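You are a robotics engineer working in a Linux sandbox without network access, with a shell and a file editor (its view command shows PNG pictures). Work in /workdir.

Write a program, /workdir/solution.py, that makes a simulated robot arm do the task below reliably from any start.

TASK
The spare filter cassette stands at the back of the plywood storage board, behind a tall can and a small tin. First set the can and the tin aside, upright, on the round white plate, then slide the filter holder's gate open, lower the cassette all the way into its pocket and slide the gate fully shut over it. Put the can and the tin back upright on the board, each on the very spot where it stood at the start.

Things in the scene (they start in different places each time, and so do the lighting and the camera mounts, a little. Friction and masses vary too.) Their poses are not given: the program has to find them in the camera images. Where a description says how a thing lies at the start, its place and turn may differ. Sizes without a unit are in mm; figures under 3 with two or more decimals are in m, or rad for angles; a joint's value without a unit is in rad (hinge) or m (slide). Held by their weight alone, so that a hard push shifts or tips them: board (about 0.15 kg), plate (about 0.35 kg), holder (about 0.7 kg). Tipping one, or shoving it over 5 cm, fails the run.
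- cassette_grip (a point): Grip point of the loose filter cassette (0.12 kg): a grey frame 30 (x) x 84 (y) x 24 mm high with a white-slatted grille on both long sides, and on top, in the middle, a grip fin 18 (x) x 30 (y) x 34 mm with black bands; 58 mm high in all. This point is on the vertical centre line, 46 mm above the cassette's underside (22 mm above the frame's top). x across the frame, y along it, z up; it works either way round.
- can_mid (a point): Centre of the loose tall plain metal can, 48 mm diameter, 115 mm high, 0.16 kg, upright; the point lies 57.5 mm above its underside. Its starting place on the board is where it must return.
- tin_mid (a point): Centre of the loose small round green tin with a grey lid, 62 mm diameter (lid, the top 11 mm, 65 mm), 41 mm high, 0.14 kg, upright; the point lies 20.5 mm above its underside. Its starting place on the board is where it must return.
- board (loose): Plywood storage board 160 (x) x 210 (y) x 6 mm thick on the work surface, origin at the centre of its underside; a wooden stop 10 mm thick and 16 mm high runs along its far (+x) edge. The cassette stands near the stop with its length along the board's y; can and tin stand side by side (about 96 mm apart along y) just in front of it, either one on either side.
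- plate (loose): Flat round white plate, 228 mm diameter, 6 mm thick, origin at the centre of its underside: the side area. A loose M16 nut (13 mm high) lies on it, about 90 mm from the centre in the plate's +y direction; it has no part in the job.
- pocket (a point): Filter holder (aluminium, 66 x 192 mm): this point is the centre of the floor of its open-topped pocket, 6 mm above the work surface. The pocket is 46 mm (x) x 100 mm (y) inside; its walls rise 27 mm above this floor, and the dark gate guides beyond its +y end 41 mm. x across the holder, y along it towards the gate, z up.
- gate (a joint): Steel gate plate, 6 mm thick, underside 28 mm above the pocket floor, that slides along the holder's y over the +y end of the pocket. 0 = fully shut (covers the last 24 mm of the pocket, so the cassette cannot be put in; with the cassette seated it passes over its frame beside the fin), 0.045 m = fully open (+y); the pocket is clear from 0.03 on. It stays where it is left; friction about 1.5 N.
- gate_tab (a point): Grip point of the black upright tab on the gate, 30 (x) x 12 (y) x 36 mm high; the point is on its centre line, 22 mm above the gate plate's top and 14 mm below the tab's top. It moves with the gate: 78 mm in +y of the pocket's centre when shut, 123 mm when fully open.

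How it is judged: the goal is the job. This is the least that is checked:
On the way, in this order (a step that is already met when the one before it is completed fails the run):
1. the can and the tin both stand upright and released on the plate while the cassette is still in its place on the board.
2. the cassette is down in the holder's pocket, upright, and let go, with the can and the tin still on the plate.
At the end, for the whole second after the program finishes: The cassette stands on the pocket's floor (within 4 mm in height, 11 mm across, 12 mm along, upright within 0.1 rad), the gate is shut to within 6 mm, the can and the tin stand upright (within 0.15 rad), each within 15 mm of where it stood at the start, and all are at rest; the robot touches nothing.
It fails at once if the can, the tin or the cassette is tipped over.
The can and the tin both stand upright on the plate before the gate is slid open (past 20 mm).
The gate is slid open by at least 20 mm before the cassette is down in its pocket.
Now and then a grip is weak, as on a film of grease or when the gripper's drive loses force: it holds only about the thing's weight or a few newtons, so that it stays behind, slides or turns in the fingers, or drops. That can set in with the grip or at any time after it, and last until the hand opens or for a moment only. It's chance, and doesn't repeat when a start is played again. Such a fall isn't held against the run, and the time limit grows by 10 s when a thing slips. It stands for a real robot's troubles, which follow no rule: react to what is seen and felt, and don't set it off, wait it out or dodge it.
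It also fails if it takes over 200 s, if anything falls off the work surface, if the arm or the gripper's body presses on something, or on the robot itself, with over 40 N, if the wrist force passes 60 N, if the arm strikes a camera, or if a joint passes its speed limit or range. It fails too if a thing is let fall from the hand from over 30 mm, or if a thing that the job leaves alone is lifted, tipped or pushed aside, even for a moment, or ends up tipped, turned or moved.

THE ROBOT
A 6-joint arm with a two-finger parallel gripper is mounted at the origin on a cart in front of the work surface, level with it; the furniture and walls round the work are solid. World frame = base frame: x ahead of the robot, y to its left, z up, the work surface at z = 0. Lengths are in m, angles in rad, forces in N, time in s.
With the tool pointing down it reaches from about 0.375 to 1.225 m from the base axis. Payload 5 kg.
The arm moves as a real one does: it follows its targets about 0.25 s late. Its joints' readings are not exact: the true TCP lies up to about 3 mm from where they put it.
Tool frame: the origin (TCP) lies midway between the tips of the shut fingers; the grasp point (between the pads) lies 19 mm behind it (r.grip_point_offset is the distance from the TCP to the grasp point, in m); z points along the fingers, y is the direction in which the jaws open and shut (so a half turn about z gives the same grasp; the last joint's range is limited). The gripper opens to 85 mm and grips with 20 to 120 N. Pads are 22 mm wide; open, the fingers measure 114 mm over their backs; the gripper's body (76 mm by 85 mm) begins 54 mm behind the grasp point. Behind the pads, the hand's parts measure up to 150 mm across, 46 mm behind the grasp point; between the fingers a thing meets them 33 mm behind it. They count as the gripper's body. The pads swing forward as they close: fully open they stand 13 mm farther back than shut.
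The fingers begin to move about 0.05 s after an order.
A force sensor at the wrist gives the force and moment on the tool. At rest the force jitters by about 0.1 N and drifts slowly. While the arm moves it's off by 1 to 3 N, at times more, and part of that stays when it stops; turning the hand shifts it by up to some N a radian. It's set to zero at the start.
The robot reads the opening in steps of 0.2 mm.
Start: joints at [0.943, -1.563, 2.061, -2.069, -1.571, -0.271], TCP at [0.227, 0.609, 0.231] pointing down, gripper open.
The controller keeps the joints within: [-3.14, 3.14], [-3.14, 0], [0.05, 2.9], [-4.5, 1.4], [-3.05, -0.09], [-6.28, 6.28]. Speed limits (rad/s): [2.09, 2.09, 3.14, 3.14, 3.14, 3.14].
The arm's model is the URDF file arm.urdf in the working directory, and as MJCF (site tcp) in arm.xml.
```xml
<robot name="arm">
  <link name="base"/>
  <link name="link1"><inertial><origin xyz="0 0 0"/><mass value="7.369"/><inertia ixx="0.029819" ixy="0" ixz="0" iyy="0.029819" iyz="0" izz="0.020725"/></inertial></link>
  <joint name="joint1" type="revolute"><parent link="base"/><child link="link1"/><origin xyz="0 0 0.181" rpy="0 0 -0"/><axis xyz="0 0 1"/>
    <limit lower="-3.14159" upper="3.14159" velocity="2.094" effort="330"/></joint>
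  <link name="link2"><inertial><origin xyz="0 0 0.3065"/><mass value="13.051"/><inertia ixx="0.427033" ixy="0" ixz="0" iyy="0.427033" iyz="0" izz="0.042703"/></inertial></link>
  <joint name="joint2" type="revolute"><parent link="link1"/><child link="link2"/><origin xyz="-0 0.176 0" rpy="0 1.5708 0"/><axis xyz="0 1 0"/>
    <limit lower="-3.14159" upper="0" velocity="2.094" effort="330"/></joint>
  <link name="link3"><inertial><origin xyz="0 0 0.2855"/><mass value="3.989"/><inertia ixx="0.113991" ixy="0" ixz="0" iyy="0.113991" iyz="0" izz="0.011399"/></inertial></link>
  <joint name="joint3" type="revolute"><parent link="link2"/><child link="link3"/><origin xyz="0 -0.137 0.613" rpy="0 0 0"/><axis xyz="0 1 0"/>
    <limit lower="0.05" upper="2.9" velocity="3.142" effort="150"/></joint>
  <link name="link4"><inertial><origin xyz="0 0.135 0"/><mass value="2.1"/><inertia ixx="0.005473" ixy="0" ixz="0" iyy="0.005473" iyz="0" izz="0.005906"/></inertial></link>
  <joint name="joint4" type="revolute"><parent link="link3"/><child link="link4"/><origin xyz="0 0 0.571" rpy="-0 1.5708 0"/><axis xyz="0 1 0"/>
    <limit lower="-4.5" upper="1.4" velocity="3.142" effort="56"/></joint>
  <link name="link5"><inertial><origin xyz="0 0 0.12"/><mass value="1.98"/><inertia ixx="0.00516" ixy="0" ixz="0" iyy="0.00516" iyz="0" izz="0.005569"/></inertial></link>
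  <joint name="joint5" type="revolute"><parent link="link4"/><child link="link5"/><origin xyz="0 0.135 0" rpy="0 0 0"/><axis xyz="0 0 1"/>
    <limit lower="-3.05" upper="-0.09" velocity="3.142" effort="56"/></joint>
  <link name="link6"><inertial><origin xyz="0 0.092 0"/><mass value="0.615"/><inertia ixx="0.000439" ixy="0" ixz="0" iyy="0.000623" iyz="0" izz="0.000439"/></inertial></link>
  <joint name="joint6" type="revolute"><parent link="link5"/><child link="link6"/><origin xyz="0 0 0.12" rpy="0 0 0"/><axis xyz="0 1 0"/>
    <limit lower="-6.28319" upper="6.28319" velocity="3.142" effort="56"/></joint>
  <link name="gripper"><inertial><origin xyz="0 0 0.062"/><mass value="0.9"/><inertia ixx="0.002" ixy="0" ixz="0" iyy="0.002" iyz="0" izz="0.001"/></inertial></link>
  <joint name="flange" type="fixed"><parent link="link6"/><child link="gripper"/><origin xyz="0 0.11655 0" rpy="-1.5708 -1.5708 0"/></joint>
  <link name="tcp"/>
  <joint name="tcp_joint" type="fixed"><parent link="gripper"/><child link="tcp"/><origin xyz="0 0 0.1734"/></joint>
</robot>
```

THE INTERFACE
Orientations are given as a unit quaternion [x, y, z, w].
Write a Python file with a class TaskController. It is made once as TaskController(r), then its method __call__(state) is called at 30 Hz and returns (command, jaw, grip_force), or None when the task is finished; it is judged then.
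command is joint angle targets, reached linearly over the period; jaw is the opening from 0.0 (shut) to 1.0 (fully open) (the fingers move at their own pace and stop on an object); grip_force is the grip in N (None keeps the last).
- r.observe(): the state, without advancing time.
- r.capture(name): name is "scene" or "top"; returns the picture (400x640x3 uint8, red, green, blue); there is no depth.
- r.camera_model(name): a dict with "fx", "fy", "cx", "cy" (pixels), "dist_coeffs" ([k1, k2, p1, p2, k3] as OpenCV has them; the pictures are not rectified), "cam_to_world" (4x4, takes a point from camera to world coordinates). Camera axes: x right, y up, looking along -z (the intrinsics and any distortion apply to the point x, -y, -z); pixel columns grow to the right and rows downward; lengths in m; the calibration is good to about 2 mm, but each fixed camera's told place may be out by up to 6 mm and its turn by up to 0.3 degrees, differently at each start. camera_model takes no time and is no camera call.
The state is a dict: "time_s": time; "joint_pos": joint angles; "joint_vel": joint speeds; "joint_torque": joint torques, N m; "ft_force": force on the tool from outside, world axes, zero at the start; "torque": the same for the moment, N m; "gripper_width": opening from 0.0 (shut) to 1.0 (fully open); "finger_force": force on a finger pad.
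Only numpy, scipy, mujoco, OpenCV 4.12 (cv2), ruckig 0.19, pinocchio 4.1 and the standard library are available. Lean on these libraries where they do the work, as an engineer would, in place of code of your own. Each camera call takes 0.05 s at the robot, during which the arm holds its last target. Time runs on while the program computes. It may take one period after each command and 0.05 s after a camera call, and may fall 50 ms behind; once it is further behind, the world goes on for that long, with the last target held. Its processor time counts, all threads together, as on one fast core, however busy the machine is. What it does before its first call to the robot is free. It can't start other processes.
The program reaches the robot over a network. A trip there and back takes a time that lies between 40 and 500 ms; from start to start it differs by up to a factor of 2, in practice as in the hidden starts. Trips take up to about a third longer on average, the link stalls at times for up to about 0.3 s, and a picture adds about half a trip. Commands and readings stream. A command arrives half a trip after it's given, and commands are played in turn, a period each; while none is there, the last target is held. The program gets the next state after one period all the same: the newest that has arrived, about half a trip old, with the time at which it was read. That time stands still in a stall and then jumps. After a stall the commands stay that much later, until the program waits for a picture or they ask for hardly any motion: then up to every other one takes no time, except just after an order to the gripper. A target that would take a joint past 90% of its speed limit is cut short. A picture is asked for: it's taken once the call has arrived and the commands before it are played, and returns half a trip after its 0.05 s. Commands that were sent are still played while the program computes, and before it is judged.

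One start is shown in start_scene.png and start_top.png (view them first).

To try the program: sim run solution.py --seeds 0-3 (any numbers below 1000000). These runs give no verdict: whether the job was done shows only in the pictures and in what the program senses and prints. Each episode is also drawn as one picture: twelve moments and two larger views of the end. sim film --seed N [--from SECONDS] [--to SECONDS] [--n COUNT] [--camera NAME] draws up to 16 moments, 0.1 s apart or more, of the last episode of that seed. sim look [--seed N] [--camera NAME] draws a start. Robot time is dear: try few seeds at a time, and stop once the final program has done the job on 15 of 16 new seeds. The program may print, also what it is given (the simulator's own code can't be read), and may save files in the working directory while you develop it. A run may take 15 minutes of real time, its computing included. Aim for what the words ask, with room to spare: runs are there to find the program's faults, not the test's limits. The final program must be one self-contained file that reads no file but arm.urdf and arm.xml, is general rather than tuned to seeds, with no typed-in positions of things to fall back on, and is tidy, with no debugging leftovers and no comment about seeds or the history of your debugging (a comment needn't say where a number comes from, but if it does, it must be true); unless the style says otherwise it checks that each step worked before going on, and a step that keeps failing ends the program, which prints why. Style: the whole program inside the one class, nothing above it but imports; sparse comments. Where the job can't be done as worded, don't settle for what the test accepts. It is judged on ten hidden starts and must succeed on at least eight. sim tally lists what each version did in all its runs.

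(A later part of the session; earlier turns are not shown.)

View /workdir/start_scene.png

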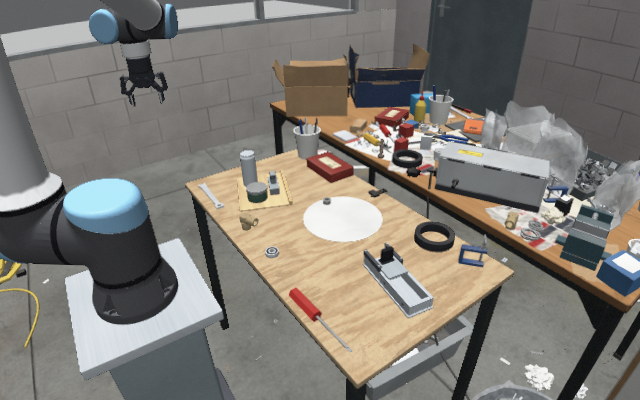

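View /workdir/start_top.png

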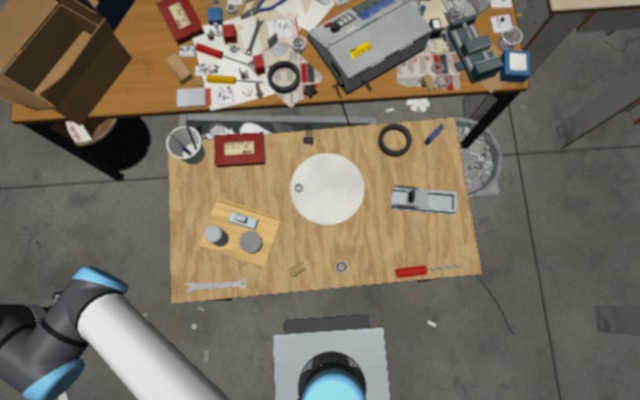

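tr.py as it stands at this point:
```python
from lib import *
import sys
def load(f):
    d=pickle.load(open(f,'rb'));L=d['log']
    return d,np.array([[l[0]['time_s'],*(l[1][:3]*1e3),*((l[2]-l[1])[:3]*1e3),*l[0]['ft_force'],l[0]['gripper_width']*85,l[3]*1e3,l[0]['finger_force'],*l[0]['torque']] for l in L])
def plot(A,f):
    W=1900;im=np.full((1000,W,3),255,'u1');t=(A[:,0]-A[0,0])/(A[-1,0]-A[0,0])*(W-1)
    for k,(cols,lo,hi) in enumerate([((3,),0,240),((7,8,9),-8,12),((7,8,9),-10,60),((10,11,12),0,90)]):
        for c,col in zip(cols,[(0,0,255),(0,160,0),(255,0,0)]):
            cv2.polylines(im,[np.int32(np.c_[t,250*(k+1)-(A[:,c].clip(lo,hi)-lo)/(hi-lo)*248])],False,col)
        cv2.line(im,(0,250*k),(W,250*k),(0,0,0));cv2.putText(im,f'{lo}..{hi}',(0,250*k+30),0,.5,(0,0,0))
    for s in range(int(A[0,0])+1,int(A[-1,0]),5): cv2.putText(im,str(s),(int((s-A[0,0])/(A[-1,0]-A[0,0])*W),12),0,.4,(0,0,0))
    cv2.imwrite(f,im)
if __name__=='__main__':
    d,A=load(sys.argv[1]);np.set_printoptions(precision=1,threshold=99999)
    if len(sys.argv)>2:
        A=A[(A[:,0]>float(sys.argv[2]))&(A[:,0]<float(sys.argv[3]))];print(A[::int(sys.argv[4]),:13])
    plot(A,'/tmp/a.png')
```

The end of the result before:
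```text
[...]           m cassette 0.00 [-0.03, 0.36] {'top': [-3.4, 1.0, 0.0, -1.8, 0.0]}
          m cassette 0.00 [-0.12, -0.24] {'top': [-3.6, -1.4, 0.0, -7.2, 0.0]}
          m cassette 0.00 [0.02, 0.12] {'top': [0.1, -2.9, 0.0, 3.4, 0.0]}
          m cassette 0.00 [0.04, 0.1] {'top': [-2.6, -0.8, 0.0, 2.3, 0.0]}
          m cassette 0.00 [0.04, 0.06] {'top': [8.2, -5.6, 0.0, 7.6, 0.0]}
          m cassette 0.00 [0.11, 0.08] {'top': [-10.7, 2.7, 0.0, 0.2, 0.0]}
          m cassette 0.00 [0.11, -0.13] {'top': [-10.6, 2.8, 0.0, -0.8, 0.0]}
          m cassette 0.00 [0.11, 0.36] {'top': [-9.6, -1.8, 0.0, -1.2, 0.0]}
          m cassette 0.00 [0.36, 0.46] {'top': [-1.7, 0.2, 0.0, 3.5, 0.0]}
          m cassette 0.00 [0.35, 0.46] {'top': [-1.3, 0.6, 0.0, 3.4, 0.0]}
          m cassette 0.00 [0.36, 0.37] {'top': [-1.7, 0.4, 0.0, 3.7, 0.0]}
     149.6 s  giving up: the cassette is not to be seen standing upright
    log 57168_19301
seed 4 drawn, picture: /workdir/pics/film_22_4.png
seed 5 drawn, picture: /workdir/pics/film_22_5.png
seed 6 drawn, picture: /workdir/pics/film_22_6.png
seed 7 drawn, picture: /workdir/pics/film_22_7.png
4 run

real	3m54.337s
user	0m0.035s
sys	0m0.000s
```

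```bash
cd /workdir; python tr.py data/r_34256_19301.pkl 58 82 8;  python tr.py data/r_34256_19301.pkl 48 53 4 | cut -c1-200 | tail -28; python tr.py data/r_34256_19301.pkl; sim film --seed 5 --from 66 --to 81 --n 12
```

View /tmp/a.png

```text
[[  58.   532.5 -286.1  169.6   38.8   76.7    5.5    0.8   -2.5    0.4   50.    50.     0. ]
 [  58.3  532.5 -286.1  133.4    7.6   13.    37.4   -1.3   -1.1   -0.    50.    50.     0. ]
 [  58.5  532.5 -286.1   74.4    1.1    1.    81.    -0.1   -0.3   -0.5   50.    50.     0. ]
 [  58.8  532.5 -286.1   64.9    0.7   -0.4   38.9   -0.4   -0.4   -0.4   50.    50.     0. ]
 [  59.1  532.5 -286.1   64.9   -0.     0.     5.6   -0.4    0.3   -0.8   50.    50.     0. ]
 [  59.3  532.5 -286.1   64.9   -0.     0.     0.6   -0.2   -0.2   -0.1   50.    50.     0. ]
 [  59.6  532.5 -286.1   63.5   -0.     0.     1.4   -0.1   -0.     0.3   50.    50.     0. ]
 [  59.9  532.5 -286.1   61.6   -0.     0.     2.5   -0.1    0.1    0.2   50.    50.     0. ]
 [  60.1  532.5 -286.1   59.8    0.     0.     2.8   -0.    -0.3    0.2   50.    50.     0. ]
 [  60.4  532.5 -286.1   57.9   -0.     0.     2.8   -0.3   -0.4    0.3   50.    50.     0. ]
 [  60.7  532.5 -286.1   57.9   -0.    -0.     1.    -0.3   -0.3    0.1   50.    50.     0. ]
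 [  60.9  532.5 -286.1   44.6    0.    -0.    13.4   -0.1   -0.3    0.    50.    50.     0. ]
 [  61.2  532.5 -286.1   38.     0.1   -0.1   16.4   -0.6   -0.1    0.7   50.    50.     0. ]
 [  61.5  532.5 -286.1   38.    -0.     0.     3.4   -0.2    0.2   -0.2   50.    50.     0. ]
 [  61.7  532.5 -286.1   38.    -0.     0.     0.4   -0.2   -0.2    0.1   50.    50.     0. ]
 [  62.   532.5 -286.1   38.    -0.     0.     0.    -0.1   -0.2   -0.    44.1    0.     0. ]
 [  62.3  532.5 -286.1   38.     0.1   -0.1    0.1    0.    -0.2    0.9   17.6    0.    22.2]
 [  62.5  532.5 -286.1   38.     0.1   -0.1    0.    -0.1   -0.3    1.5   17.6    0.    22.3]
 [  62.8  532.5 -286.1   54.     0.    -0.   -15.9    0.    -0.3    0.8   17.6    0.    22.2]
 [  63.1  532.5 -286.1   73.2   -0.1    0.1  -27.5   -0.1   -0.4   -1.5   17.6    0.    21.9]
 [  63.3  532.5 -286.1   74.     0.    -0.    -9.7    0.1    0.1   -1.1   17.6    0.    21.9]
 [  63.6  532.5 -286.1   74.    -0.     0.    -1.4    0.1   -0.4   -1.4   17.6    0.    21.9]
 [  63.9  532.3 -285.7   74.     0.2   -0.4   -0.2   -0.2   -0.2   -1.6   17.6    0.    21.9]
 [  64.1  524.5 -269.2   74.     7.9  -16.7   -0.2   -0.1   -0.7   -1.5   17.6    0.    21.3]
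 [  64.4  506.1 -229.8   74.    22.4  -47.9   -0.1    0.9   -0.5   -2.3   17.6    0.    21.3]
 [  64.7  486.4 -186.    74.    28.6  -62.6    0.1    0.5   -1.2   -1.    17.6    0.    21.3]
 [  64.9  468.  -141.7   74.    28.2  -65.4    0.2   -0.9   -0.4   -1.5   17.6    0.    21.3]
 [  65.2  451.5  -96.7   74.2   26.4  -67.9   -0.    -0.5   -0.7   -1.5   17.6    0.    21.3]
 [  65.5  438.2  -53.3   87.5   22.3  -66.6  -13.3    0.5   -1.1    0.1   17.6    0.    21.3]
 [  65.7  428.2  -11.4  108.    17.2  -64.1  -28.    -1.1   -1.    -1.8   17.6    0.    21.3]
 [  66.   421.    35.2  104.7   13.5  -70.2   -6.8   -0.2   -1.    -1.1   17.6    0.    21.3]
 [  66.3  418.3   78.    83.4    7.2  -66.7   23.2   -0.4    0.1   -2.1   17.6    0.    21.3]
 [  66.5  420.   123.9   93.2    0.5  -70.     0.6   -1.4   -0.3   -1.6   17.6    0.    21.3]
 [  66.8  427.   171.2   96.    -7.6  -72.5   -7.8   -0.8   -0.5   -1.3   17.6    0.    21.3]
 [  67.1  439.2  217.1   96.   -15.1  -69.5   -1.2   -0.5    0.2   -2.1   17.6    0.    21.3]
 [  67.3  449.5  245.5   96.   -16.1  -53.     0.     0.3   -0.6   -1.3   17.6    0.    21.3]
 [  67.6  451.3  249.9   96.    -6.6  -19.3    0.2    0.     0.5   -0.7   17.6    0.    21.3]
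 [  67.9  451.3  249.9   80.    -1.    -2.8   15.9   -0.5    0.    -0.9   17.6    0.    21.3]
 [  68.1  451.3  249.9   67.    -0.    -0.3   21.    -0.5   -0.6   -1.4   17.6    0.    21.3]
 [  68.4  451.3  249.9   67.    -0.1   -0.1    4.9   -0.2    0.1   -1.1   17.6    0.    21.3]
 [  68.7  451.3  249.9   67.    -0.1   -0.     0.5   -0.5   -0.2   -1.3   17.6    0.    21.3]
 [  68.9  451.3  249.9   65.8   -0.1   -0.     1.1   -0.7   -0.4   -0.9   17.6    0.    21.3]
 [  69.2  451.3  249.9   64.    -0.1   -0.     2.7   -0.8   -0.4   -1.2   17.6    0.    21.3]
 [  69.5  451.3  249.9   62.1   -0.1   -0.     3.3   -0.4   -0.5   -1.5   17.6    0.    21.3]
 [  69.7  451.3  249.9   60.4   -0.1   -0.     3.3   -0.3   -0.4   -1.3   17.6    0.    21.3]
 [  70.   451.3  249.9   58.6   -0.1   -0.     3.3   -0.4   -0.4   -1.2   17.6    0.    21.3]
 [  70.3  451.3  249.9   56.8   -0.1   -0.     3.4   -0.2   -0.2   -0.9   17.6    0.    21.3]
 [  70.5  451.3  249.9   55.    -0.1   -0.     3.4   -0.3   -0.    -1.1   17.6    0.    21.3]
 [  70.8  451.3  249.9   53.2   -0.1   -0.     3.3   -0.4   -0.1   -1.3   17.6    0.    21.3]
 [  71.1  451.3  249.9   51.4   -0.1   -0.     3.3   -1.    -0.4   -1.6   17.6    0.    21.3]
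 [  71.3  451.3  249.9   49.6   -0.1   -0.     3.4   -0.3    0.    -1.8   17.6    0.    21.3]
 [  71.6  451.3  249.9   47.8   -0.1   -0.     3.4   -0.3   -0.4   -1.9   17.6    0.    21.3]
 [  71.9  451.3  249.9   46.    -0.1   -0.     3.3   -0.1   -0.6   -1.3   17.6    0.    21.3]
 [  72.1  451.3  249.9   44.2   -0.1   -0.     3.3   -0.2   -0.3   -1.1   17.6    0.    21.3]
 [  72.4  451.3  249.9   42.4   -0.1    0.     3.4   -0.2   -0.1   -1.3   17.6    0.    21.3]
 [  72.7  451.3  249.9   40.7   -0.1   -0.     3.2   -0.5   -0.3   -1.2   17.6    0.    21.3]
 [  72.9  451.3  249.9   39.1   -0.1   -0.     3.1   -0.5   -0.5   -1.3   17.6    0.    21.3]
 [  73.2  451.3  249.9   38.3   -0.1   -0.     2.1   -0.4   -0.5   -1.4   17.6    0.    21.3]
 [  73.5  451.3  249.9   37.5   -0.1   -0.     1.5   -0.2   -0.6   -1.4   17.6    0.    21.3]
 [  73.7  451.3  249.9   42.3    0.    -0.    -4.1   -1.1   -0.3    2.3   17.6    0.    21.3]
 [  74.   451.3  249.9   38.6    0.     0.    -1.2   -1.3   -0.2    2.1   17.6    0.    21.3]
 [  74.3  451.3  249.9   38.6   -0.1   -0.     0.1   -0.1   -0.6   -1.4   17.6    0.    20.7]
 [  74.5  451.3  249.9   37.8   -0.1    0.     0.7   -0.3   -0.2   -1.5   17.6    0.    20.7]
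 [  74.8  451.3  249.9   37.    -0.1   -0.     1.1   -0.2   -0.3   -1.5   17.6    0.    20.7]
 [  75.1  451.3  249.9   36.2   -0.1   -0.     1.4   -0.3   -0.3   -1.3   17.6    0.    20.7]
 [  75.3  451.3  249.9   37.6    0.1    0.    -0.5   -1.     0.2    1.8   17.6    0.    21.5]
 [  75.6  451.3  249.9   37.6   -0.1   -0.    -0.7   -0.5    0.1   -1.7   17.6    0.    21.5]
 [  75.9  451.3  249.9   37.5   -0.1   -0.     0.2   -0.3   -0.1   -1.6   17.6    0.    21.5]
 [  76.1  451.3  249.9   36.7   -0.1   -0.     0.8   -0.4   -0.2   -1.6   17.6    0.    21.5]
 [  76.4  451.3  249.9   35.9   -0.1   -0.     1.1   -0.3   -0.3   -1.4   17.6    0.    21.5]
 [  76.7  451.3  249.9   40.4    0.1    0.    -4.    -1.2   -0.3    2.2   17.6    0.    22.1]
 [  76.9  451.3  249.9   36.7   -0.1   -0.     0.4   -0.3   -0.2   -1.7   17.6    0.    20.9]
 [  77.2  451.3  249.9   36.7   -0.1   -0.     0.3   -0.3   -0.3   -1.8   17.6    0.    20.9]
 [  77.5  451.3  249.9   35.9   -0.1   -0.     0.8   -0.4   -0.2   -1.6   17.6    0.    20.9]
 [  77.7  451.3  249.9   35.1   -0.1   -0.     1.1   -0.2   -0.3   -1.5   17.6    0.    20.9]
 [  78.   451.3  249.9   36.1    0.1    0.    -0.6   -0.9    0.1    2.1   17.6    0.    21.6]
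 [  78.3  451.3  249.9   36.1   -0.    -0.     0.9   -0.3   -0.3   -1.1   17.6    0.    21.3]
 [  78.5  451.3  249.9   35.8   -0.1   -0.     0.4   -0.4   -0.4   -1.4   17.6    0.    21.3]
 [  78.8  451.3  249.9   35.    -0.1   -0.     1.    -0.4   -0.4   -1.3   17.6    0.    21.3]
 [  79.1  451.3  249.9   34.2   -0.1   -0.     1.2   -0.3   -0.3   -1.4   17.6    0.    21.3]
 [  79.3  451.3  249.9   35.6    0.1    0.    -0.8   -1.1   -0.2    2.4   17.6    0.    22.2]
 [  79.6  451.3  249.9   35.6   -0.1   -0.     0.3   -0.3   -0.4   -1.1   17.6    0.    21.3]
 [  79.9  451.3  249.9   35.1   -0.1   -0.     0.5   -0.4   -0.4   -1.2   17.6    0.    21.3]
 [  80.1  451.3  249.9   34.3   -0.1   -0.     1.    -0.3   -0.1   -1.2   17.6    0.    21.3]
 [  80.4  451.3  249.9   34.    -0.1   -0.     0.7   -0.6   -0.5    2.2   17.6   50.    21.1]
 [  80.7  451.3  249.9   34.    -0.     0.     0.1   -0.3   -0.4    0.5   34.5   50.     0. ]
 [  80.9  451.3  249.9   44.1    0.    -0.   -10.1   -0.4   -0.4    0.3   50.    50.     0. ]
 [  81.2  451.3  249.9  103.8   -0.1   -0.   -67.2   -0.5    0.1   -1.2   50.    50.     0. ]
 [  81.5  451.3  249.9  161.8    0.5    0.1  -88.3    0.5   -0.3    0.6   50.    50.     0. ]
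 [  81.7  451.2  250.6  170.1    1.4   -0.4  -35.3    0.2   -0.3    1.3   50.    85.     0. ]]
 [ 49.4 461.8 329.4  52.    0.1   0.    0.1   1.9  -0.8   1.8  11.5   0.   26.4]
 [ 49.5 461.8 329.4  52.    0.1   0.1   0.1   2.   -1.    2.   11.5   0.   26.4]
 [ 49.6 461.8 329.4  51.4   0.1   0.1   0.6   1.9  -0.9   2.   11.5   0.   26.4]
 [ 49.8 461.8 329.4  51.3   0.1   0.    0.7   1.9  -0.9   2.1  11.5   0.   26.4]
 [ 49.9 461.8 329.4  51.3   0.2   0.    0.7  -0.5  -2.    8.6  11.5   0.   27.4]
 [ 50.  462.1 331.   51.2   0.2  -1.5   0.7  -1.2  -2.3  12.4  11.5   0.   27.9]
 [ 50.2 462.5 334.3  51.2  -0.1  -4.8   0.7  -1.5  -2.1  14.1  11.5   0.   28.2]
 [ 50.3 463.  337.6  51.2  -0.4  -7.6   0.7  -1.8  -2.3  15.1  11.5   0.   28.3]
 [ 50.4 463.4 341.   51.2  -0.7  -9.1   0.7  -1.4  -2.6  15.7  11.5   0.   28.4]
 [ 50.6 463.9 344.3  51.2  -0.7  -9.4   0.7  -1.2  -2.2  15.   11.5   0.   28.4]
 [ 50.7 464.3 347.6  51.2  -0.7 -10.    0.7  -1.9  -1.7  15.3  11.5   0.   28.3]
 [ 50.8 464.8 350.9  51.2  -0.7  -9.6   0.7  -0.6  -2.3  15.   11.5   0.   28.3]
 [ 51.  465.2 354.2  51.2  -0.7  -9.9   0.7  -0.6  -2.3  14.6  11.5   0.   28.3]
 [ 51.1 465.7 357.5  51.2  -0.7  -9.7   0.7  -0.6  -2.4  14.1  11.5   0.   28.3]
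 [ 51.2 466.1 360.8  51.2  -0.7  -9.9   0.7  -0.1  -3.   14.   11.5   0.   28.2]
 [ 51.4 466.5 364.1  51.2  -0.7  -9.9   0.7   0.   -2.3  13.5  11.5   0.   28.2]
 [ 51.5 467.  367.4  51.1  -0.7  -9.7   0.7   0.   -2.2  12.9  11.5   0.   28.2]
 [ 51.6 467.2 369.   51.1  -0.4  -8.2   0.8   0.6  -1.9  13.9  11.5   0.   28.2]
 [ 51.8 467.2 369.   51.1   0.   -4.7   0.7   0.7  -2.   13.2  11.5   0.   28.1]
 [ 51.9 467.2 369.   51.1   0.4  -2.    0.8   0.5  -2.2  12.9  11.5   0.   28.1]
 [ 52.  467.2 369.   51.1   0.6  -0.5   0.8   0.5  -2.1  13.5  11.5   0.   28.1]
 [ 52.2 467.2 369.   51.1   0.7  -0.    0.7   0.4  -2.4  13.8  11.5   0.   28.1]
 [ 52.3 467.2 369.   51.1   0.7   0.2   0.8   0.2  -2.4  13.9  11.5  40.   28.2]
 [ 52.4 467.2 369.   51.1   0.3   0.1   0.4   2.3  -0.9   0.1  18.5  40.    0. ]
 [ 52.6 467.2 369.   51.1   0.   -0.   -0.    2.3  -1.4   0.   37.1  40.    0. ]
 [ 52.7 467.2 369.   57.2   0.   -0.   -6.1   2.3  -1.2  -0.   40.1  40.    0. ]
 [ 52.8 467.2 369.   79.8  -0.    0.  -28.7   2.3  -1.2  -0.2  40.1  40.    0. ]
 [ 53.  467.2 369.  112.5  -0.1  -0.1 -59.5   2.3  -1.   -1.6  40.1  40.    0. ]]
picture: /workdir/pics/part_0_5.png
```

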